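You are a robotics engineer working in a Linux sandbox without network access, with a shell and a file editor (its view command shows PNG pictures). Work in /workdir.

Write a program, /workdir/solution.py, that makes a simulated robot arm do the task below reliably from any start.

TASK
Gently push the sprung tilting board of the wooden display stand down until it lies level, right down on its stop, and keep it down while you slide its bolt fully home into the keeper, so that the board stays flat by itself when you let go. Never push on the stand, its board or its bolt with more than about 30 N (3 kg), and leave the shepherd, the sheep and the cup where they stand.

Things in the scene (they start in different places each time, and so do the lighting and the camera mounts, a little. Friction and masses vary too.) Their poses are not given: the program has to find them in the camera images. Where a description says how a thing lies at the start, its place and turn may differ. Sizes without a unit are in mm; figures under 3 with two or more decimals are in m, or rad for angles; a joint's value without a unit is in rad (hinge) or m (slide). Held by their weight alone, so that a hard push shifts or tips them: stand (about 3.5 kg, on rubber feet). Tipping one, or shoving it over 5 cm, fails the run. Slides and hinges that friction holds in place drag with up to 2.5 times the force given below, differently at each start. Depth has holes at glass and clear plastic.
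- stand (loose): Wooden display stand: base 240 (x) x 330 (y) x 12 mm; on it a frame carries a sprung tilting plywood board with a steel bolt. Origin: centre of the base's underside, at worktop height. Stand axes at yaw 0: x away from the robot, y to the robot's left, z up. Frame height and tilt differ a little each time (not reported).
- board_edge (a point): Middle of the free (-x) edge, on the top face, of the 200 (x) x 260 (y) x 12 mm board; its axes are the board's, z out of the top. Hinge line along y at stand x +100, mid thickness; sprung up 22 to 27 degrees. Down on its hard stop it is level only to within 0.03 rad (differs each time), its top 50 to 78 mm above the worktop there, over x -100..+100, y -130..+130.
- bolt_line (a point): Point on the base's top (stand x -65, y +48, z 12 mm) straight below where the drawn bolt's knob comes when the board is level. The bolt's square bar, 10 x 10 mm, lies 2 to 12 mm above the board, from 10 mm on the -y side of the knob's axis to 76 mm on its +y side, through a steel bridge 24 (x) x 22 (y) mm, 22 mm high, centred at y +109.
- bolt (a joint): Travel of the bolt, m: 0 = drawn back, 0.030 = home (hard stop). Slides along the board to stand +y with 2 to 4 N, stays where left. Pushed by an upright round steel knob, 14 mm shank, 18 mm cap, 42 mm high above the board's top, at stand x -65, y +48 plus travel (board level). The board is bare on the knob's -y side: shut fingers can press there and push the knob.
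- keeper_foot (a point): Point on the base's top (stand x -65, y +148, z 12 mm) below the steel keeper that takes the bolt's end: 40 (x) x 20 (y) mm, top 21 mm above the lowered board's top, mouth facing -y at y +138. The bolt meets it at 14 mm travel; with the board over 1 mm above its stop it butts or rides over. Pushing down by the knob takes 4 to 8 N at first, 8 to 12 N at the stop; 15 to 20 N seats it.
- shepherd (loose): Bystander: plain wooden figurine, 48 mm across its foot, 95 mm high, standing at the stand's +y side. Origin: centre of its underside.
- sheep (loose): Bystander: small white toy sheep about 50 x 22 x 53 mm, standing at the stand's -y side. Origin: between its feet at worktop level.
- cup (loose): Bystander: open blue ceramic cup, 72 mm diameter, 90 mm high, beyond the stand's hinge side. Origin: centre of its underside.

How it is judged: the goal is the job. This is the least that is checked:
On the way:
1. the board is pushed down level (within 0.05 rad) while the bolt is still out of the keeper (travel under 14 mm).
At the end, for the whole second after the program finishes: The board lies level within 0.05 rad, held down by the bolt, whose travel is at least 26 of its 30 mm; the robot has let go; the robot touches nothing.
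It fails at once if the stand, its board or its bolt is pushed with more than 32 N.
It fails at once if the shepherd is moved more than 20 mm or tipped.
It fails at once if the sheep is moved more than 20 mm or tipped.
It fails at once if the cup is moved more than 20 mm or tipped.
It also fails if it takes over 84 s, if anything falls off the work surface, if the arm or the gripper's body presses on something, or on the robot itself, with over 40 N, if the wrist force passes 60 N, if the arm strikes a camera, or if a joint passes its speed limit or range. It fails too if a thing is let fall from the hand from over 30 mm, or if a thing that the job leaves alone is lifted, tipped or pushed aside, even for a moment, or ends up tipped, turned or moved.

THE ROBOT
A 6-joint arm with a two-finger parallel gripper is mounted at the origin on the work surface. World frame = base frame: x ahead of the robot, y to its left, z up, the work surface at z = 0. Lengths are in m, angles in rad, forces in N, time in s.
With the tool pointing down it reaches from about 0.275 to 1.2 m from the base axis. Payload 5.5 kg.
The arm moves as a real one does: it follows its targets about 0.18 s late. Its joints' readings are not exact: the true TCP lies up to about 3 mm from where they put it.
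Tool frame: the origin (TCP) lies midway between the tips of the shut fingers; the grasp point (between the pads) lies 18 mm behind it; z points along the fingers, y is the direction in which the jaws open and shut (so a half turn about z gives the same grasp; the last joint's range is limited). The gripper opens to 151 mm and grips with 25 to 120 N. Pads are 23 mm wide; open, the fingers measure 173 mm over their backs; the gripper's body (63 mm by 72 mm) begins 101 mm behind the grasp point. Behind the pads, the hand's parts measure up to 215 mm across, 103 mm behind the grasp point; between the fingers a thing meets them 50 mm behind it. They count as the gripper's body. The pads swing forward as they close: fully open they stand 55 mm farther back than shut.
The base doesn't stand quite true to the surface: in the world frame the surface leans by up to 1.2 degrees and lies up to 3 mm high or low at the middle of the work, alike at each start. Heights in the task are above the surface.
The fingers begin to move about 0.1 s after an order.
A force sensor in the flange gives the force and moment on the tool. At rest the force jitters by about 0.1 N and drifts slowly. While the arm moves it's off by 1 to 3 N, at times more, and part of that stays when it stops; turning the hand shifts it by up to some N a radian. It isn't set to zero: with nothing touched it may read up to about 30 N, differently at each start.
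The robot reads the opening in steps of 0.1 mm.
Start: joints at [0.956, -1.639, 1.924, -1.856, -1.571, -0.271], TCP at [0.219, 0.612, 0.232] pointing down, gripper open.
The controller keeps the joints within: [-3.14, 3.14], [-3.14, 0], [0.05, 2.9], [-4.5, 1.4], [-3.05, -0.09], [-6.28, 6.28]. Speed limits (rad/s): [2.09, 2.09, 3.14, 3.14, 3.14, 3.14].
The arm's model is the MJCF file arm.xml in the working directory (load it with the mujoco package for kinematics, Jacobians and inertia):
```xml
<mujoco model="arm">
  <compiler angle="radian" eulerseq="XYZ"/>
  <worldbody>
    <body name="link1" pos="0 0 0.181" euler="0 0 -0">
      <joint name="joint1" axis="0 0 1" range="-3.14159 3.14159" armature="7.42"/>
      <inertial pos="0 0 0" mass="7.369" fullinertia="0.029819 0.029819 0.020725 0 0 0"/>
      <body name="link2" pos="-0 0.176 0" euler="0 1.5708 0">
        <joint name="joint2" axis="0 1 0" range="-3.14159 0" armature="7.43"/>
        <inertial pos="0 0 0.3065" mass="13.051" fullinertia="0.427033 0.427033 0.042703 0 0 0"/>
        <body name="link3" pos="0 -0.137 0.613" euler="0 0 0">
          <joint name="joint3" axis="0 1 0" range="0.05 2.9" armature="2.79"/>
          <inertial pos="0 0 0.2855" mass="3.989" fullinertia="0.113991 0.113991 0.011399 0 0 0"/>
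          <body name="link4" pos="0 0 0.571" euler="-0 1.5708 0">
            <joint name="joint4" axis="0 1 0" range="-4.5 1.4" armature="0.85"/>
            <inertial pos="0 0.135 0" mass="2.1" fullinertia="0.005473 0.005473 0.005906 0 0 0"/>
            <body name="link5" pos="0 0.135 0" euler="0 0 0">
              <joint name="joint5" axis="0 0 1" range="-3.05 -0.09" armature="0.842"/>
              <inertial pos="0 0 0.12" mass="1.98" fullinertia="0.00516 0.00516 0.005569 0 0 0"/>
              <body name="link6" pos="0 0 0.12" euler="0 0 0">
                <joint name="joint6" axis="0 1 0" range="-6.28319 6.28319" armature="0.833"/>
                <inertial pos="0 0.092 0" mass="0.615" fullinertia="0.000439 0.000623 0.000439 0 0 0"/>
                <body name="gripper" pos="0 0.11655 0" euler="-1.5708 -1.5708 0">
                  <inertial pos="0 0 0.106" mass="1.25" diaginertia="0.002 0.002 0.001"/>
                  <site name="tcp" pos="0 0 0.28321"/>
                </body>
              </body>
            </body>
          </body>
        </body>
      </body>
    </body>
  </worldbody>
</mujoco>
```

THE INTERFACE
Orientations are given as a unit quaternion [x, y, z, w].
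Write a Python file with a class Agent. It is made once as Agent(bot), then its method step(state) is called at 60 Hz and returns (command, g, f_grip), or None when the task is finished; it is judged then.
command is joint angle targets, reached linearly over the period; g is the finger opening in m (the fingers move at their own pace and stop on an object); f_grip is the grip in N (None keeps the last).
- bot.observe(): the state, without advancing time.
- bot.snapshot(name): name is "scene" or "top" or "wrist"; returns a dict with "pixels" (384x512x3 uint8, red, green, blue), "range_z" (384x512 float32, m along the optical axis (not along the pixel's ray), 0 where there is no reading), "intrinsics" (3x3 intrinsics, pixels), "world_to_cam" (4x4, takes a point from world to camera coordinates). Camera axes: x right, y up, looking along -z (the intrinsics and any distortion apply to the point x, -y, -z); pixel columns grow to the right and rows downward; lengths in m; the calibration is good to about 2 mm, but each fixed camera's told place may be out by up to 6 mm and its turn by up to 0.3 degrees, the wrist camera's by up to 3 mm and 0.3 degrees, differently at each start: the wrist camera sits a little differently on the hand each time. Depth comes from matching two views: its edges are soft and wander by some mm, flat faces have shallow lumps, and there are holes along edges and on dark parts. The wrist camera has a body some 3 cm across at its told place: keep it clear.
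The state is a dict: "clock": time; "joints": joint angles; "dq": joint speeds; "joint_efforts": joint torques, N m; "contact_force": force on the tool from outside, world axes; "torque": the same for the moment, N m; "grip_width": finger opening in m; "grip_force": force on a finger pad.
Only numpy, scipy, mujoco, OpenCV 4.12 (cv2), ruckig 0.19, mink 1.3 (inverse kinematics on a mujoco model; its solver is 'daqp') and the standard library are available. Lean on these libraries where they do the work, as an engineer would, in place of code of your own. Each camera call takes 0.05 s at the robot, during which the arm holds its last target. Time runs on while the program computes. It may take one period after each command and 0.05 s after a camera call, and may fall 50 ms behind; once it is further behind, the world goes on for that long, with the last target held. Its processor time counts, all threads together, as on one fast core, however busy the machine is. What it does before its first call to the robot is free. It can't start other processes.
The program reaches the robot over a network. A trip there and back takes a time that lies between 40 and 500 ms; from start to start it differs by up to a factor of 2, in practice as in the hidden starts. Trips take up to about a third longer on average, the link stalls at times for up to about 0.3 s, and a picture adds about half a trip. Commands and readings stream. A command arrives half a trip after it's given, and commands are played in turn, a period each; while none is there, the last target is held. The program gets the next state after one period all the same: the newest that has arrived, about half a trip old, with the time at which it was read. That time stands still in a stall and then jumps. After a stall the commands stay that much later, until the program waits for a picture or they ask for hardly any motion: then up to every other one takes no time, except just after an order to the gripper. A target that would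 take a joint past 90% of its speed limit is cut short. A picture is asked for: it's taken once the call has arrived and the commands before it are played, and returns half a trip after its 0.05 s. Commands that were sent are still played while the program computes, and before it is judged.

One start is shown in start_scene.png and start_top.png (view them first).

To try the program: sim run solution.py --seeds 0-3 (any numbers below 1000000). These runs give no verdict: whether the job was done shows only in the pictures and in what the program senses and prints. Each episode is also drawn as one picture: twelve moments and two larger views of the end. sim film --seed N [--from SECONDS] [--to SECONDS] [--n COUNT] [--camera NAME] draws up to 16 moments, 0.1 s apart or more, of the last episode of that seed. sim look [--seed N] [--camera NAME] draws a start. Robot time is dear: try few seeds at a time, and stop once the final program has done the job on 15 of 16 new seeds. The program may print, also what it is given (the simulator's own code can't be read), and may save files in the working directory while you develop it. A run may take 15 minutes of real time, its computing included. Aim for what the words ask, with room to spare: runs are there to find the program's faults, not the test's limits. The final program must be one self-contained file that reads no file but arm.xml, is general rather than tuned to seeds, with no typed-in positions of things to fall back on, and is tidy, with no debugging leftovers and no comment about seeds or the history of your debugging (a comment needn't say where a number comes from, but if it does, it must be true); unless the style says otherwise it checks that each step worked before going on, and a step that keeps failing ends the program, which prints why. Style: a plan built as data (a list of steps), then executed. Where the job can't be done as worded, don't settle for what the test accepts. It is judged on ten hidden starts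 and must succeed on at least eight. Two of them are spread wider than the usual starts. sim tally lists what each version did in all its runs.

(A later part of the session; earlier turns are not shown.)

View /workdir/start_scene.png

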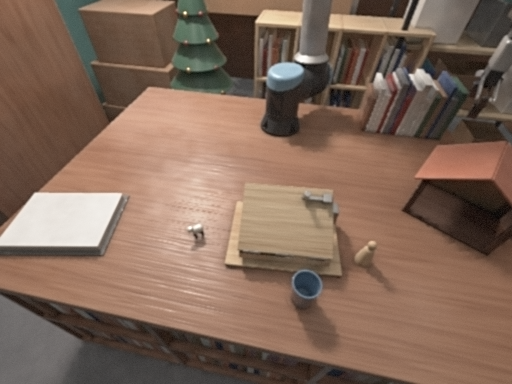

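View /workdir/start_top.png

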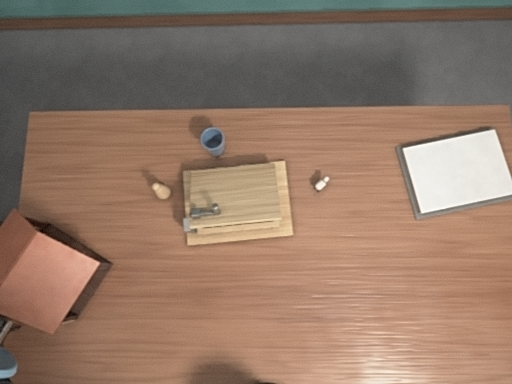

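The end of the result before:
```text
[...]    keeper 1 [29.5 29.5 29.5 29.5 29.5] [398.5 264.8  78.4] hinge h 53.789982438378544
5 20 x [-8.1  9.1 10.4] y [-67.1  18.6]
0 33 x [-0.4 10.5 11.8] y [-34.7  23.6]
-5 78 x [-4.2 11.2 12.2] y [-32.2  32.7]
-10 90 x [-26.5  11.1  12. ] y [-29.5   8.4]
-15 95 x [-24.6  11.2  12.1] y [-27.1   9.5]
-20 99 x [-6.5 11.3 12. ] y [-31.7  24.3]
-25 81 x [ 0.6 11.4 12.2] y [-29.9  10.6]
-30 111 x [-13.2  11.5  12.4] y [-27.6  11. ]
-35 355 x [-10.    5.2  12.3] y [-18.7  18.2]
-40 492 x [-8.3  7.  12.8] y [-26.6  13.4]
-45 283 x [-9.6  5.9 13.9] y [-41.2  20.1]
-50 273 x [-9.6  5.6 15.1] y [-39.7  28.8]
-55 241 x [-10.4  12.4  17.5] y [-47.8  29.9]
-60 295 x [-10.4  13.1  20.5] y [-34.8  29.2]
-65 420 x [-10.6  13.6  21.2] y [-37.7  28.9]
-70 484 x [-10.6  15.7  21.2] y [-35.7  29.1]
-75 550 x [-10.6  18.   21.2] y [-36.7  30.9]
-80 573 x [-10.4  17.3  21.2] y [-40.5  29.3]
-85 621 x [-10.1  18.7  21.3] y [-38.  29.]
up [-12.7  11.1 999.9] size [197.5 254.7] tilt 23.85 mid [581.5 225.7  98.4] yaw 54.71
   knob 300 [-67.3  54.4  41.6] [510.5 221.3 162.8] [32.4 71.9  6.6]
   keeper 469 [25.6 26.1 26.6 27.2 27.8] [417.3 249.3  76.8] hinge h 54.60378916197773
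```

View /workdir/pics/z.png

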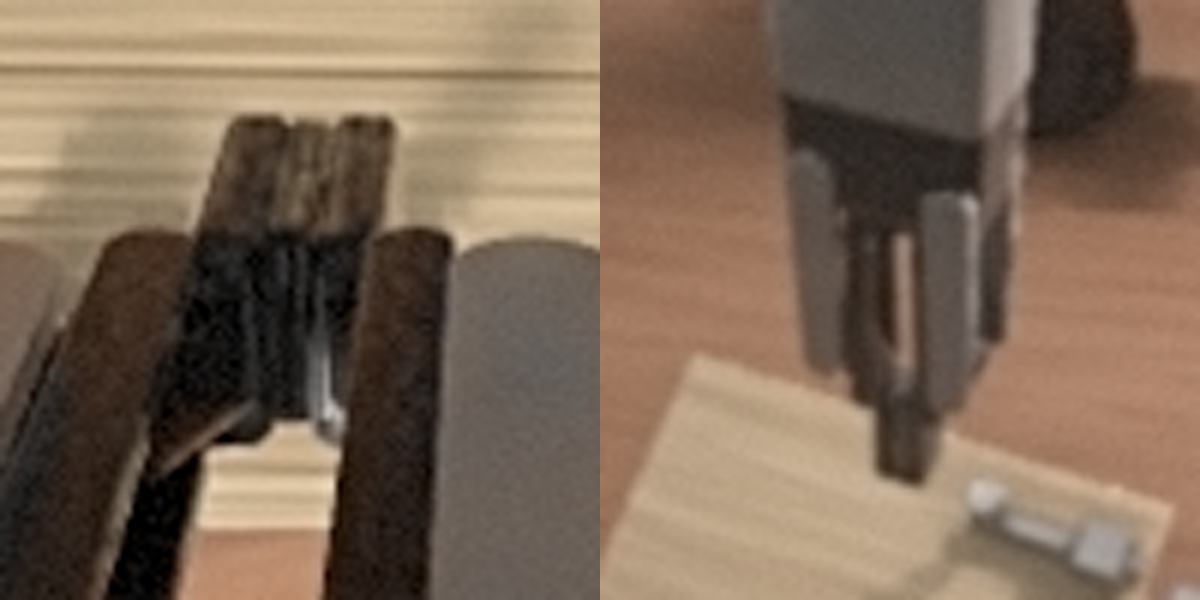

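```bash
cd /workdir; cat base.py > exp.py; cat >> exp.py <<'E'
import pickle
class Agent:
    def __init__(s,bot):
        s.bot=bot; s.arm=Arm(); s.gen=s.run(); s.log=[]; s.ph=0; s.S=np.eye(3); s.o=np.zeros(3); s.f0=np.zeros(3)
    def step(s,st):
        s.st=st
        try: next(s.gen)
        except StopIteration:
            np.save('data/e_%.3f.npy'%s.o[1],np.array(s.log)); return None
        if s.ph: s.log.append(np.r_[st['clock'],s.ph,(s.arm.pos-s.o)@s.S,(s.arm.fk(st['joints'])[0]-s.o)@s.S,s.f(),st['grip_width']])
        return s.arm.cfg.q,0.0,60.
    def f(s): return (s.st['contact_force']-s.f0)@s.S
    def move(s,p,R=None,v=.3,a=.6,w=40):
        p0,R0=s.arm.pos,s.arm.rot; R=R0 if R is None else R
        rv=Rotation.from_matrix(R@R0.T).as_rotvec(); L=max(np.linalg.norm(p-p0),np.linalg.norm(rv)*.3,1e-6)
        for d in profile(L,v,a):
            s.arm.aim(p0+(p-p0)*d/L,Rotation.from_rotvec(rv*d/L).as_matrix()@R0); yield
        for _ in range(w): yield
    def run(s):
        s.arm.start(s.st['joints'])
        sh=s.bot.snapshot('top');c=point_cloud(sh);top=find_worktop(c);_,_,tilt,mid,ax=find_board(c,top)[0]
        up=top[1];y=ax[:,1];x=np.cross(y,up)
        RA=Rotation.from_rotvec(-.05*y).as_matrix()@np.column_stack([x,-y,-up])
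        yield from s.move(s.arm.pos*[1,1,0]+.34*UP,w=0)
        p=mid+.10*UP-.075*x+.1*y
        yield from s.move(p*[1,1,0]+.34*UP,RA,w=0)
        yield from s.move(p)
        w=s.bot.snapshot('wrist');c=point_cloud(w);c[((c-p)@RA)[...,2]<.01]=np.nan
        top=find_worktop(c);_,size,tilt,mid,ax=find_board(c,top)[0]
        up=top[1];y=ax[:,1];x=np.cross(y,up);S=np.column_stack([x,y,up]);hinge=mid+ax@[.1,0,-.006];Q=(c-hinge)@S
        m=(abs(Q[...,0]+.165)<.015)&(abs(Q[...,1]-.15)<.04)&(abs(Q[...,2]-.027)<.01)
        kz=np.median(Q[m][:,2]);stop=(kz-.027)/.165;print(size,tilt,kz,stop)
        s.S,s.o=S,hinge
        def tip(a,lift=0): return hinge+S@(Rotation.from_rotvec([0,a,0]).apply([-.1765,.017,.006+lift]))+.0115*RA[:,0]
        print('pred touch',(tip(tilt)-hinge)@S,'stop',(tip(stop)-hinge)@S)
        yield from s.move(tip(tilt,.06),w=0)
        yield from s.move(tip(tilt,.012),w=70)
        s.f0=s.st['contact_force'].copy();s.ph=1
        yield from s.move(tip(tilt,0),v=.008,w=0)
        yield from s.move(tip(tilt-.05,0),v=.008,w=60)
        s.ph=2
        for d in profile(tilt-.05-stop-.04,.15,.3):
            s.arm.aim(tip(tilt-.05-d));yield
        for _ in range(60): yield
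        s.ph=3
        for k in range(60*25):
            if s.f()[2]>15:break
            s.arm.aim(s.arm.pos-up*.0005*DT);yield
        s.ph=4
        for _ in range(90): yield
        s.ph=5
        for k in range(60*16):
            f=s.f()
            if np.linalg.norm(f)>26:break
            s.arm.aim(s.arm.pos+y*.003*DT+up*np.clip((f[2]-15)*.00005,-.0005,.0005)*DT);yield
        s.ph=6
        yield from s.move(s.arm.pos-.004*y,v=.01)
        yield from s.move(s.arm.pos+.01*up,v=.005)
        yield from s.move(s.arm.pos+.06*up,w=0)
        yield from s.move(hinge+S@[-.19,.09,.09])
        pickle.dump((w,s.bot.snapshot('wrist'),p,s.arm.pos,RA),open('data/p_%.3f.pkl'%s.o[1],'wb'))
E
sim run exp.py --seeds 0-1
cat > pl.py <<'E'
import numpy as np,glob,sys,cv2
def panel(t,ys,title,W=950,H=300):
    im=np.full((H,W,3),255,'u1');lo=min(np.nanmin(y) for y in ys);hi=max(np.nanmax(y) for y in ys)+1e-6
    X=lambda t:50+(t-T0)/(T1-T0)*(W-60);Y=lambda y:H-20-(y-lo)/(hi-lo)*(H-40);T0,T1=t[0],t[-1]
    st=[s for s in(.1,.2,.5,1,2,5,10,20,50,100) if (hi-lo)/s<11][0]
    for v in np.arange(np.ceil(lo/st)*st,hi,st):
        cv2.line(im,(50,int(Y(v))),(W,int(Y(v))),(220,)*3);cv2.putText(im,'%.1f'%v,(2,int(Y(v))+4),0,.4,(0,0,0))
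    for v in np.arange(np.ceil(T0),T1,2):
        cv2.line(im,(int(X(v)),0),(int(X(v)),H-20),(220,)*3);cv2.putText(im,'%d'%v,(int(X(v))-6,H-5),0,.4,(0,0,0))
    for y,c in zip(ys,[(0,0,220),(0,150,0),(220,0,0),(0,0,0)]): cv2.polylines(im,[np.c_[X(t),Y(y)].astype('i4')],False,c,1,cv2.LINE_AA)
    cv2.putText(im,title,(60,14),0,.5,(0,0,0));return im
cols=[]
for f in sys.argv[1:]:
    L=np.load(f);t=L[:,0];zm=L[:,4].min()*1e3+5
    cols.append(np.vstack([panel(t,[L[:,8],L[:,9],L[:,10],np.linalg.norm(L[:,8:11],axis=1)],f+' F xyz=rgb'),panel(t,[np.minimum(L[:,4]*1e3,zm),np.minimum(L[:,7]*1e3,zm)],'z cmd, meas'),panel(t,[L[:,3]*1e3,L[:,6]*1e3],'y'),panel(t,[np.clip((L[:,5+i]-L[:,2+i])*1e3,-4,4) for i in range(3)]+[L[:,11]*1e3],'meas-cmd, grip')]))
cv2.imwrite('pics/pl.png',np.hstack(cols))
E
python pl.py data/e_*
```

View /workdir/pics/pl.png

```text
seed 0: ran (55.84 s)
  peaks (forces smoothed over 0.04 s; joint_speed as a share of its limit): {'wrist_N': 26.28, 'joint_speed': 0.27}
  printed:
    [0.19907913 0.25570937] 0.4438873237210081 0.03068914773197988 0.02235847110290836
    pred touch [-0.14533292  0.01711682  0.08178077] stop [-0.16483617  0.01711682  0.01050817]
seed 1: ran (60.15 s)
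  peaks (forces smoothed over 0.04 s; joint_speed as a share of its limit): {'wrist_N': 34.59, 'joint_speed': 0.31}
  printed:
    [0.1983152  0.25496944] 0.4162804402518182 0.026063423199354424 -0.00567622303421561
    pred touch [-0.14751986  0.01713913  0.07750783] stop [-0.16505047  0.01713913  0.00564851]
seed 0 drawn, picture: /workdir/pics/film_8_0.png
seed 1 drawn, picture: /workdir/pics/film_8_1.png
2 run
```

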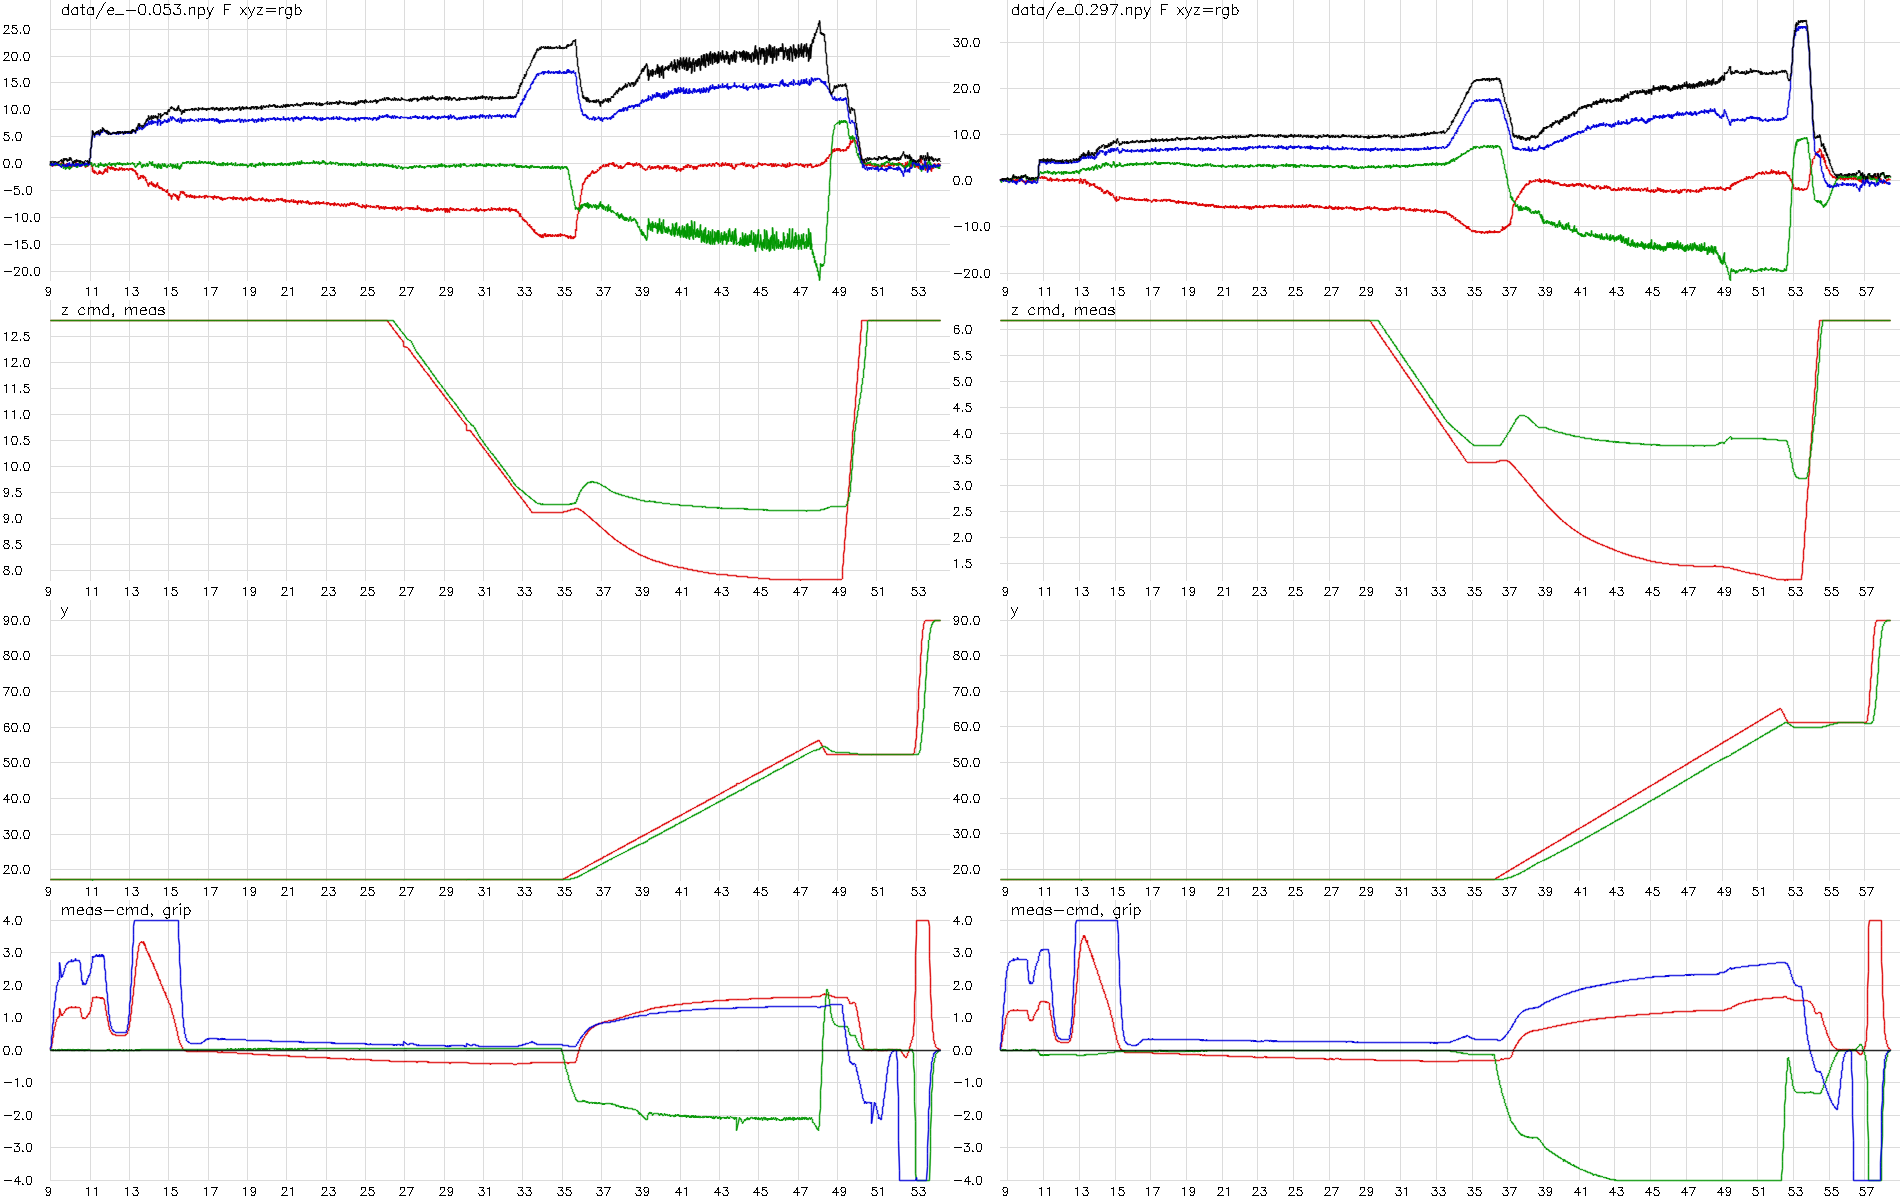

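```bash
cd /workdir; cat > solution.py <<'E'
"""Lower the display stand's sprung board onto its stop and bolt it there.

The shut fingertips press on the cap of the bolt's knob. That one contact swings the board down,
holds it on its stop and carries the bolt home by friction, so no pad is dragged over the board
and the sideways load on the loose stand stays small. PLAN, at the end, lists the steps.
Units are m, rad, N and s.
"""
from collections import Counter, deque
from dataclasses import dataclass
from typing import Callable

import cv2
import mink
import mujoco
import numpy as np
from ruckig import InputParameter, Ruckig, Trajectory
from scipy.spatial.transform import Rotation

cv2.setNumThreads(1)

DT = 1 / 60
X, Y, Z = np.eye(3)

# The stand. Points on the board are in its own axes, from the middle of the hinge line.
BOARD_SIZE = np.array([0.200, 0.260])
BOARD_CENTRE = np.array([-0.100, 0.0, 0.006])
KNOB_TOP = np.array([-0.165, 0.048, 0.048])  # with the bolt drawn back
BRIDGE_TOP = np.array([-0.165, 0.109, 0.028])
KEEPER_TOP = np.array([-0.165, 0.148, 0.027])  # with the board on its stop
CAP_RADIUS = 0.009
SPRUNG_TILT = (0.33, 0.52)
LEVEL_TILT = 0.05
TRAVEL_AT_KEEPER = 0.014
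TRAVEL_HOME = 0.030
TRAVEL_TOLERANCE = 0.002

# The hand's places and speeds.
TRANSIT_HEIGHT = 0.34
VIEWPOINT = np.array([-0.185, 0.120, 0.150])  # TCP in the stand's frame
RIM_TO_TCP = np.array([0.004, 0.0, 0.0])  # keeps both the cap's rim and its centre under the tips
FREE_SPEED = 0.3
TOUCH_SPEED = 0.006
SWING_SPEED = 0.03
CREEP_SPEED = 0.0008
SLIDE_SPEED = 0.004
HOMING_SPEED = 0.0012
STOP_MARGIN = 0.003  # the swing gives way to creeping this far above the expected stop
OVERRUN = 0.006  # how far beyond its expected place a stop is felt for

# Forces.
GRIP_FORCE = 60.0
TOUCH_FORCE = 2.0
SEAT_FORCE = 17.0
HOME_FORCE = 3.0  # rise above the bolt's drag that marks its end stop
SIDE_LIMIT = 16.0
FORCE_LIMIT = 26.0
ADMITTANCE = 7e-5  # m/s per N, low enough to stay stable with the network's delay

ATTEMPTS = 3
LAST_RETRY_TIME = 56.0
DEADLINE = 76.0


class StepFailed(Exception):
    """A step did not have the effect it checks for."""


def require(condition, reason):
    if not condition:
        raise StepFailed(reason)


# ---------------------------------------------------------------- geometry and vision

@dataclass
class Frame:
    origin: np.ndarray
    axes: np.ndarray

    @classmethod
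    def from_yz(cls, origin, y, z):
        x = np.cross(y, z)
        x /= np.linalg.norm(x)
        return cls(origin, np.column_stack([x, np.cross(z, x), z]))

    def local(self, points):
        return (points - self.origin) @ self.axes

    def world(self, point):
        return self.origin + self.axes @ point


@dataclass
class Latch:
    """What a close look tells: the board's tilt now and on its stop, and the bolt's travel."""
    tilt: float
    stop_tilt: float
    travel: float

    def press_point(self, tilt):
        """The TCP, in the stand's frame, when it rests on the upper rim of the knob's cap."""
        rim = KNOB_TOP - CAP_RADIUS * X + self.travel * Y
        return Rotation.from_rotvec(tilt * Y).apply(rim) + RIM_TO_TCP


PRESS_LEVER = CAP_RADIUS - KNOB_TOP[0]


def point_cloud(shot):
    """World points of a snapshot, pixel by pixel; NaN where there is no depth."""
    k, depth = shot["intrinsics"], shot["range_z"]
    pose = np.linalg.inv(shot["world_to_cam"])
    v, u = np.indices(depth.shape)
    rays = np.stack([(u - k[0, 2]) / k[0, 0], (k[1, 2] - v) / k[1, 1], -np.ones(depth.shape)], -1)
    return (rays * np.where(depth > 0, depth, np.nan)[..., None]) @ pose[:3, :3].T + pose[:3, 3]


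def fit_plane(points, bands, name):
    """Centre and upward normal of a plane, refitted to the points within each band in turn."""
    distance = np.zeros(len(points))
    for band in (np.inf, *bands):
        near = points[distance < band]
        require(len(near) > 100, f"the {name} is not in view")
        centre = near.mean(0)
        normal = np.linalg.eigh(np.cov(near.T))[1][:, 0]
        distance = np.abs((points - centre) @ normal)
    return centre, normal * np.sign(normal[2])


def fit_worktop(cloud):
    points = cloud[::3, ::3].reshape(-1, 3)
    return fit_plane(points[np.abs(points[:, 2]) < 0.035], (0.015, 0.008, 0.005, 0.005), "worktop")


def blobs(mask, min_pixels):
    """Masks of the connected patches of a mask, without specks and fringes, largest first."""
    clean = cv2.medianBlur(mask.astype(np.uint8), 3)
    clean = cv2.morphologyEx(clean, cv2.MORPH_OPEN, np.ones((5, 5), np.uint8))
    _, labels, stats, _ = cv2.connectedComponentsWithStats(clean, connectivity=4)
    areas = stats[:, cv2.CC_STAT_AREA]
    return [(labels == i) & mask for i in np.argsort(-areas) if i > 0 and areas[i] >= min_pixels]


def extent(points):
    """Middle and size of a flat patch that is aligned with its points' axes."""
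    low, high = np.percentile(points[:, :2], [2, 98], axis=0)
    return np.append((low + high) / 2, np.median(points[:, 2])), (high - low) / 0.96


def locate_stand(cloud):
    """The stand's frame, on the hinge line, from the sloping face that best matches the board."""
    ground, up = fit_worktop(cloud)
    height = (cloud - ground) @ up
    raised = (height > 0.04) & (height < 0.19)
    weight = cv2.blur(np.isfinite(height).astype(float), (7, 7))
    smooth = cv2.blur(np.nan_to_num(cloud), (7, 7)) / np.maximum(weight, 1e-6)[..., None]
    normals = np.cross(cv2.Sobel(smooth, -1, 1, 0, ksize=5), cv2.Sobel(smooth, -1, 0, 1, ksize=5))
    slope = np.arctan2(np.linalg.norm(np.cross(normals, up), axis=-1), np.abs(normals @ up))

    best, best_misfit = None, 0.03
    for patch in blobs(raised & (slope > 0.2) & (slope < 0.7), 400):
        centre, normal = fit_plane(cloud[patch], (0.02, 0.01, 0.005), "board")
        plane = Frame.from_yz(centre, np.cross(up, normal), normal)
        points = plane.local(cloud)
        faces = blobs((np.abs(points[..., 2]) < 0.006) & (height > 0.04), 400)
        if not faces or not SPRUNG_TILT[0] < np.arccos(normal @ up) < SPRUNG_TILT[1]:
            continue
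        middle, size = extent(points[max(faces, key=lambda face: np.sum(face & patch))])
        misfit = np.abs(size - BOARD_SIZE).max()
        if misfit < best_misfit:
            best = Frame.from_yz(plane.world(middle - BOARD_CENTRE), plane.axes[:, 1], up)
            best_misfit = misfit
    return best


def locate_top(points, expected, reach, name):
    """Middle of the largest flat patch in a box around its expected place."""
    found = blobs(np.all(np.abs(points - expected) < reach, axis=-1), 80)
    require(found, f"the {name} is not in view")
    return extent(points[found[0]])[0]


def measure_latch(cloud, stand):
    """The refined stand frame and the latch's state, from a close view of the board at any tilt."""
    _, up = fit_worktop(cloud)
    over_bare_board = np.abs(stand.local(cloud) - [-0.09, -0.03, 0.04]) < [0.06, 0.07, 0.06]
    centre, normal = fit_plane(cloud[over_bare_board.all(-1)], (0.008, 0.003, 0.002), "board")
    tilt = np.arcsin(normal @ Frame.from_yz(stand.origin, stand.axes[:, 1], up).axes[:, 0])
    along_hinge = np.cross(up, normal) if tilt > SPRUNG_TILT[0] else stand.axes[:, 1]
    lift = (centre - stand.origin) @ normal - BOARD_CENTRE[2]
    board = Frame.from_yz(stand.origin + lift * normal, along_hinge, normal)

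    points = board.local(cloud)
    knob = locate_top(points, KNOB_TOP + TRAVEL_HOME / 2 * Y, (0.04, 0.055, 0.004), "knob")
    bridge = locate_top(points, BRIDGE_TOP, (0.04, 0.035, 0.004), "bolt's bridge")
    stand = Frame.from_yz(board.world(bridge - BRIDGE_TOP), along_hinge, up)
    keeper = locate_top(stand.local(cloud), KEEPER_TOP, (0.025, 0.015, 0.010), "keeper")
    return stand, Latch(tilt=tilt,
                        stop_tilt=(keeper - KEEPER_TOP)[2] / -KEEPER_TOP[0],
                        travel=(knob - KNOB_TOP)[1] - (bridge - BRIDGE_TOP)[1])


# ---------------------------------------------------------------- the arm

def progress(distance, speed):
    """Fractions of a jerk-limited move from rest to rest, one for each period."""
    distance = max(abs(distance), 1e-6)
    request, path = InputParameter(1), Trajectory(1)
    request.current_position, request.target_position = [0.0], [distance]
    request.max_velocity = [speed]
    request.max_acceleration = [2 * speed]
    request.max_jerk = [12 * speed]
    Ruckig(1).calculate(request, path)
    times = np.minimum(np.arange(DT, path.duration + DT, DT), path.duration)
    return [path.at_time(t)[0][0] / distance for t in times]


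class Arm:
    """The TCP's target and what the arm senses. Motions are generators that yield once a period."""

    def __init__(self, bot):
        model = mujoco.MjModel.from_xml_path("arm.xml")
        self.commanded, self.sensed = mink.Configuration(model), mink.Configuration(model)
        self.task = mink.FrameTask("tcp", "site", position_cost=1.0, orientation_cost=0.5)
        self.limits = [mink.ConfigurationLimit(model)]
        self.forces = deque(maxlen=5)
        self.force_zero = np.zeros(3)
        self.clock, self.stale_periods = None, 0
        state = bot.observe()
        self.commanded.update(state["joints"])
        pose = self.commanded.get_transform_frame_to_world("tcp", "site")
        self.target, self.rotation = pose.translation(), pose.rotation().as_matrix()
        self.sense(state)

    def sense(self, state):
        if state["clock"] == self.clock:
            self.stale_periods += 1
            return
        self.clock, self.stale_periods = state["clock"], 0
        self.sensed.update(state["joints"])
        self.forces.append(np.array(state["contact_force"]))

    @property
    def link_stalled(self):
        return self.stale_periods > 3

    @property
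    def position(self):
        return self.sensed.get_transform_frame_to_world("tcp", "site").translation()

    @property
    def force(self):
        return np.mean(self.forces, axis=0) - self.force_zero

    def tare(self):
        self.force_zero = np.mean(self.forces, axis=0)

    def aim(self, target):
        self.target = target
        self.task.set_target(
            mink.SE3.from_rotation_and_translation(mink.SO3.from_matrix(self.rotation), target))
        for _ in range(2):
            velocity = mink.solve_ik(self.commanded, [self.task], DT, "daqp",
                                     damping=1e-8, limits=self.limits)
            self.commanded.integrate_inplace(velocity, DT)

    def move(self, goal, rotation=None, speed=FREE_SPEED):
        """Go in a straight line; for the pace, a radian of turning counts as 0.3 m."""
        start, facing = self.target, self.rotation
        turn = np.zeros(3)
        if rotation is not None:
            turn = Rotation.from_matrix(rotation @ facing.T).as_rotvec()
        for share in progress(max(np.linalg.norm(goal - start), 0.3 * np.linalg.norm(turn)), speed):
            self.rotation = Rotation.from_rotvec(share * turn).as_matrix() @ facing
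            self.aim(start + share * (goal - start))
            yield

    def wait(self, seconds):
        for _ in range(round(seconds / DT)):
            yield

    def settle(self):
        for _ in self.wait(3.0):
            if np.linalg.norm(self.position - self.target) < 0.0005:
                yield from self.wait(0.25)
                return
            yield
        raise StepFailed("the arm did not reach its target")


# ---------------------------------------------------------------- the steps

class Job:
    """The steps and what they share. Places and forces are in the stand's frame."""

    def __init__(self, bot, arm):
        self.bot, self.arm = bot, arm
        self.stand = self.latch = None
        self.at_knob = False
        self.touch_error = 0.0  # height of the knob as felt, less its height as seen

    @property
    def force(self):
        return self.arm.force @ self.stand.axes

    @property
    def tip(self):
        return self.stand.local(self.arm.position)

    def push(self, shift, hold=(0.0, 0.0, None)):
        """One guarded period in contact: shift the target, and steer the forces given in hold."""
        while self.arm.link_stalled:
            yield
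        force = self.force
        require(np.linalg.norm(force) < FORCE_LIMIT, f"the force rose to {force.round(1)} N")
        require(self.arm.clock < DEADLINE, "time is up")
        excess = np.array([0.0 if want is None else f - want for f, want in zip(force, hold)])
        self.arm.aim(self.arm.target + self.stand.axes @ (shift + ADMITTANCE * DT * excess))
        yield

    def downswing(self, tilt):
        """The direction in which the knob moves as the board is lowered."""
        chord = self.latch.press_point(tilt - 0.01) - self.latch.press_point(tilt + 0.01)
        return chord / np.linalg.norm(chord)

    def find_stand(self):
        for camera in ("top", "scene"):
            self.stand = locate_stand(point_cloud(self.bot.snapshot(camera)))
            yield
            if self.stand is not None:
                return
        raise StepFailed("no tilted board is in view")

    def go_above_stand(self):
        """Cross high above the clutter, turning the wrist camera to the hinge's side."""
        yield from self.arm.move(np.append(self.arm.target[:2], TRANSIT_HEIGHT))
        above = np.append(self.stand.world(VIEWPOINT)[:2], TRANSIT_HEIGHT)
        yield from self.arm.move(above, self.stand.axes * [1, -1, -1])
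        yield from self.arm.settle()

    def look(self):
        yield from self.arm.move(self.stand.world(VIEWPOINT))
        yield from self.arm.settle()
        cloud = point_cloud(self.bot.snapshot("wrist"))
        cloud[cloud[..., 2] > self.arm.target[2] - 0.01] = np.nan  # the hand itself
        self.stand, self.latch = measure_latch(cloud, self.stand)

    def touch_knob(self):
        latch = self.latch
        require(latch.tilt < SPRUNG_TILT[0] or latch.travel < TRAVEL_AT_KEEPER - TRAVEL_TOLERANCE,
                "the bolt sticks out and would land on the keeper")
        knob = latch.press_point(latch.tilt)
        yield from self.arm.move(self.stand.world(np.append(knob[:2], VIEWPOINT[2])))
        yield from self.arm.move(self.stand.world(knob + 0.009 * Z), speed=0.1)
        yield from self.arm.settle()
        self.arm.tare()
        self.at_knob = True
        while self.force[2] < TOUCH_FORCE:
            self.touch_error = self.tip[2] - knob[2]
            require(self.touch_error > -0.009, "the knob is not where it was seen")
            speed = TOUCH_SPEED if latch.tilt > SPRUNG_TILT[0] else HOMING_SPEED
            yield from self.push(-speed * DT * Z)

    def lower_board(self):
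        """Follow the knob's arc to just above the stop."""
        latch = self.latch
        start = self.commanded_tilt()
        end = min(start, latch.stop_tilt + STOP_MARGIN / PRESS_LEVER)
        for shift in self.arc(start, end):
            yield from self.push(shift)
        for _ in self.arm.wait(0.6):
            yield from self.push(0.0)
        require(self.force[2] > TOUCH_FORCE, "the fingers slipped off the knob")

    def commanded_tilt(self):
        """The board's tilt at which the knob is as high as the TCP's target."""
        tilts = np.linspace(-0.2, 0.7, 46)
        heights = [self.latch.press_point(tilt)[2] + self.touch_error for tilt in tilts]
        return np.interp(self.stand.local(self.arm.target)[2], heights, tilts)

    def arc(self, start, end):
        """The TCP's shifts, one for each period, that swing the board between two tilts."""
        shares = [0.0, *progress((end - start) * PRESS_LEVER, SWING_SPEED)]
        return np.diff([self.latch.press_point(start + s * (end - start)) for s in shares], axis=0)

    def seat_board(self):
        """Creep until the stop adds to the spring's force, then build up the seating force."""
        latch = self.latch
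        stop = latch.press_point(latch.stop_tilt)[2] + self.touch_error
        on_stop = min(self.force[2] + TOUCH_FORCE, SEAT_FORCE - TOUCH_FORCE)
        while self.force[2] < SEAT_FORCE - 1.0:
            require(self.tip[2] > stop - OVERRUN, "the board met no stop")
            if self.force[2] < on_stop:
                yield from self.push(CREEP_SPEED * DT * self.downswing(latch.stop_tilt))
            else:
                yield from self.push(0.0, hold=(0.0, 0.0, SEAT_FORCE))
        require(self.tip[2] < stop + STOP_MARGIN, "the board stuck above its stop")

    def slide_bolt(self):
        """Carry the knob along under the seating force until the bolt's end stop is felt."""
        hold = (0.0, None, SEAT_FORCE)
        drawn = self.tip[1] - self.latch.travel
        drags = []
        while True:
            travel, resistance = self.tip[1] - drawn, -self.force[1]
            if travel < TRAVEL_HOME - TRAVEL_TOLERANCE:
                require(resistance < SIDE_LIMIT, f"the bolt jammed at {travel * 1000:.0f} mm")
                drags.append(resistance)
            elif resistance > min(max(drags[-120:], default=0.0) + HOME_FORCE, SIDE_LIMIT):
                return
            require(travel < TRAVEL_HOME + OVERRUN, "the fingers slid over the knob")
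            running_free = self.latch.travel + 0.001 < travel < TRAVEL_HOME - 0.005
            yield from self.push((SLIDE_SPEED if running_free else HOMING_SPEED) * DT * Y, hold)

    def let_go(self):
        """Unload the arm, then rise along the knob's arc, so an unbolted board cannot snap up."""
        if not self.at_knob:
            return
        self.at_knob = False
        yield from self.arm.move(self.stand.world(self.tip + 0.001 * Z), speed=SWING_SPEED)
        for shift in self.arc(self.commanded_tilt(), SPRUNG_TILT[1]):
            self.arm.aim(self.arm.target + self.stand.axes @ shift)
            yield
        clear = np.append(self.stand.local(self.arm.target)[:2], VIEWPOINT[2])
        yield from self.arm.move(self.stand.world(clear))

    def check_bolted(self):
        yield from self.look()
        latch = self.latch
        print(f"board tilt {latch.tilt:.3f} rad, bolt travel {latch.travel * 1000:.1f} mm")
        require(abs(latch.tilt) < LEVEL_TILT, "the board did not stay down")
        require(latch.travel > TRAVEL_HOME - TRAVEL_TOLERANCE, "the bolt is not home")


# ---------------------------------------------------------------- the plan

@dataclass(frozen=True)
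class Step:
    name: str
    action: Callable
    retry_from: str


PLAN = [
    Step("find the stand", Job.find_stand, retry_from="find the stand"),
    Step("go above the stand", Job.go_above_stand, retry_from="go above the stand"),
    Step("measure the latch", Job.look, retry_from="measure the latch"),
    Step("touch the knob", Job.touch_knob, retry_from="measure the latch"),
    Step("lower the board", Job.lower_board, retry_from="measure the latch"),
    Step("seat the board", Job.seat_board, retry_from="measure the latch"),
    Step("slide the bolt", Job.slide_bolt, retry_from="check the bolt"),
    Step("let go", Job.let_go, retry_from="check the bolt"),
    Step("check the bolt", Job.check_bolted, retry_from="measure the latch"),
]


def execute(plan, job):
    """Run the steps in turn. After a failure, let go and resume where the step says, or give up."""
    names = [step.name for step in plan]
    failures = Counter()
    index = 0
    while index < len(plan):
        step = plan[index]
        try:
            yield from step.action(job)
            index += 1
        except StepFailed as reason:
            print(f"'{step.name}' failed at {job.arm.clock:.1f} s: {reason}")
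            yield from job.let_go()
            failures[step.name] += 1
            if failures[step.name] >= ATTEMPTS:
                print(f"Giving up: '{step.name}' keeps failing.")
                return
            if job.arm.clock > LAST_RETRY_TIME:
                print("Giving up: there is no time for another try.")
                return
            index = names.index(step.retry_from)
    print("Done: the board is down and bolted.")


class Agent:
    def __init__(self, bot):
        self.arm = Arm(bot)
        self.job = Job(bot, self.arm)
        self.periods = execute(PLAN, self.job)

    def step(self, state):
        self.arm.sense(state)
        try:
            next(self.periods)
        except StopIteration:
            return None
        return self.arm.commanded.q, 0.0, GRIP_FORCE
E
cat > devtail.py <<'E'

_A=Agent
def _wrap(i,st):
    def act(job):
        job.ph=i
        try: yield from st.action(job)
        finally:
            if job.latch is not None:
                l=job.latch;x=''
                if i in(2,8): x=f"o {(job.stand.origin*1e3).round(1)} yaw {np.degrees(np.arctan2(job.stand.axes[1,0],job.stand.axes[0,0])):.1f} tilt {l.tilt:.3f} stop {l.stop_tilt:.3f} trav {l.travel*1e3:.1f}"
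                if i==3: x=f"touch err {job.touch_error*1e3:.1f}"
                if i in(4,5,6): x=f"F {job.force.round(1)} rel stop {((job.tip-l.press_point(l.stop_tilt)-job.touch_error*Z)*1e3).round(1)}"
                if i!=7: print(f"  {job.arm.clock:.1f} {st.name}: {x}")
    return Step(st.name,act,st.retry_from)
PLAN[:]=[_wrap(i,s) for i,s in enumerate(PLAN)]
class Agent(_A):
    log=None
    def step(s,st):
        r=_A.step(s,st);j=s.job
        if s.log is None: s.log=[]
        if j.latch is not None and 3<=j.ph<=7:
            s.log.append(np.r_[st['clock'],j.ph,j.stand.local(s.arm.target),j.tip,(st['contact_force']-s.arm.force_zero)@j.stand.axes*s.arm.force_zero.any(),st['grip_width']])
        if r is None and s.log:
            fn='data/l_%.0f_%.0f.npy'%tuple(j.stand.origin[:2]*1e3);np.save(fn,np.array(s.log));L=np.array(s.log);m=L[:,1]==6
            if m.any(): print(fn,'slide Fz',np.percentile(L[m,10],[0,50,100]).round(1),'Fy',np.percentile(-L[m,9],[50,90,100]).round(1),'maxFy',(-L[:,9]).max().round(1))
        return r
E
cat solution.py devtail.py > dev.py; sim run dev.py --seeds 0-2; python pl.py $(ls -t data/l_* | head -2)
```

View /workdir/pics/pl.png

```text
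seed 0: ran (40.57 s)
  peaks (forces smoothed over 0.04 s; joint_speed as a share of its limit): {'wrist_N': 19.34, 'joint_speed': 0.27}
  printed:
      6.3 measure the latch: o [715.1 -52.7  64.5] yaw -16.2 tilt 0.444 stop 0.019 trav 5.5
      10.9 touch the knob: touch err -1.3
      14.5 lower the board: F [-6.2  0.3 10.8] rel stop [1.1 0.  3.4]
      21.9 seat the board: F [-1.4  0.  16. ] rel stop [-0.2  0.   0.4]
      32.6 slide the bolt: F [-0.1 -6.8 17.6] rel stop [-0.2 25.6  0.3]
    board tilt 0.034 rad, bolt travel 29.8 mm
      39.0 check the bolt: o [715.4 -52.7  64.2] yaw -16.2 tilt 0.034 stop 0.021 trav 29.8
    Done: the board is down and bolted.
    data/l_715_-53.npy slide Fz [15.6 16.6 17.7] Fy [3.2 3.8 6.8] maxFy 9.0
seed 1: ran (42.77 s)
  peaks (forces smoothed over 0.04 s; joint_speed as a share of its limit): {'wrist_N': 17.75, 'joint_speed': 0.31}
  printed:
      5.9 measure the latch: o [632.6 296.6  52.7] yaw 54.7 tilt 0.416 stop -0.005 trav 3.7
      10.9 touch the knob: touch err -1.5
      14.4 lower the board: F [-4.5  1.6  8.6] rel stop [ 1.2 -0.   3.4]
      22.5 seat the board: F [-1.1  1.2 16. ] rel stop [-0.1 -0.   0. ]
      34.5 slide the bolt: F [-0.  -5.9 14.7] rel stop [-0.1 28.1  0.1]
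    board tilt 0.005 rad, bolt travel 29.7 mm
      41.0 check the bolt: o [631.7 297.6  52.4] yaw 54.7 tilt 0.005 stop -0.005 trav 29.7
    Done: the board is down and bolted.
    data/l_632_298.npy slide Fz [13.6 16.8 17.6] Fy [2.5 3.  6. ] maxFy 8.1
seed 2: ran (43.48 s)
  peaks (forces smoothed over 0.04 s; joint_speed as a share of its limit): {'wrist_N': 19.85, 'joint_speed': 0.26}
  printed:
      6.3 measure the latch: o [733.7 -24.3  62.2] yaw -23.5 tilt 0.433 stop 0.011 trav 1.9
      11.1 touch the knob: touch err -1.9
      14.6 lower the board: F [-5.8  1.3 10.1] rel stop [0.9 0.3 3.4]
      23.1 seat the board: F [-1.4 -0.5 16.1] rel stop [-0.5  0.4  0.3]
      35.4 slide the bolt: F [-0.2 -5.6 17.8] rel stop [-0.6 30.5  0.3]
    board tilt 0.022 rad, bolt travel 30.4 mm
      41.8 check the bolt: o [735.3 -23.9  62. ] yaw -23.5 tilt 0.022 stop 0.012 trav 30.4
    Done: the board is down and bolted.
    data/l_735_-24.npy slide Fz [15.6 16.9 17.9] Fy [1.8 2.4 5.6] maxFy 7.6
seed 0 drawn, picture: /workdir/pics/film_11_0.png
seed 1 drawn, picture: /workdir/pics/film_11_1.png
seed 2 drawn, picture: /workdir/pics/film_11_2.png
3 run
```

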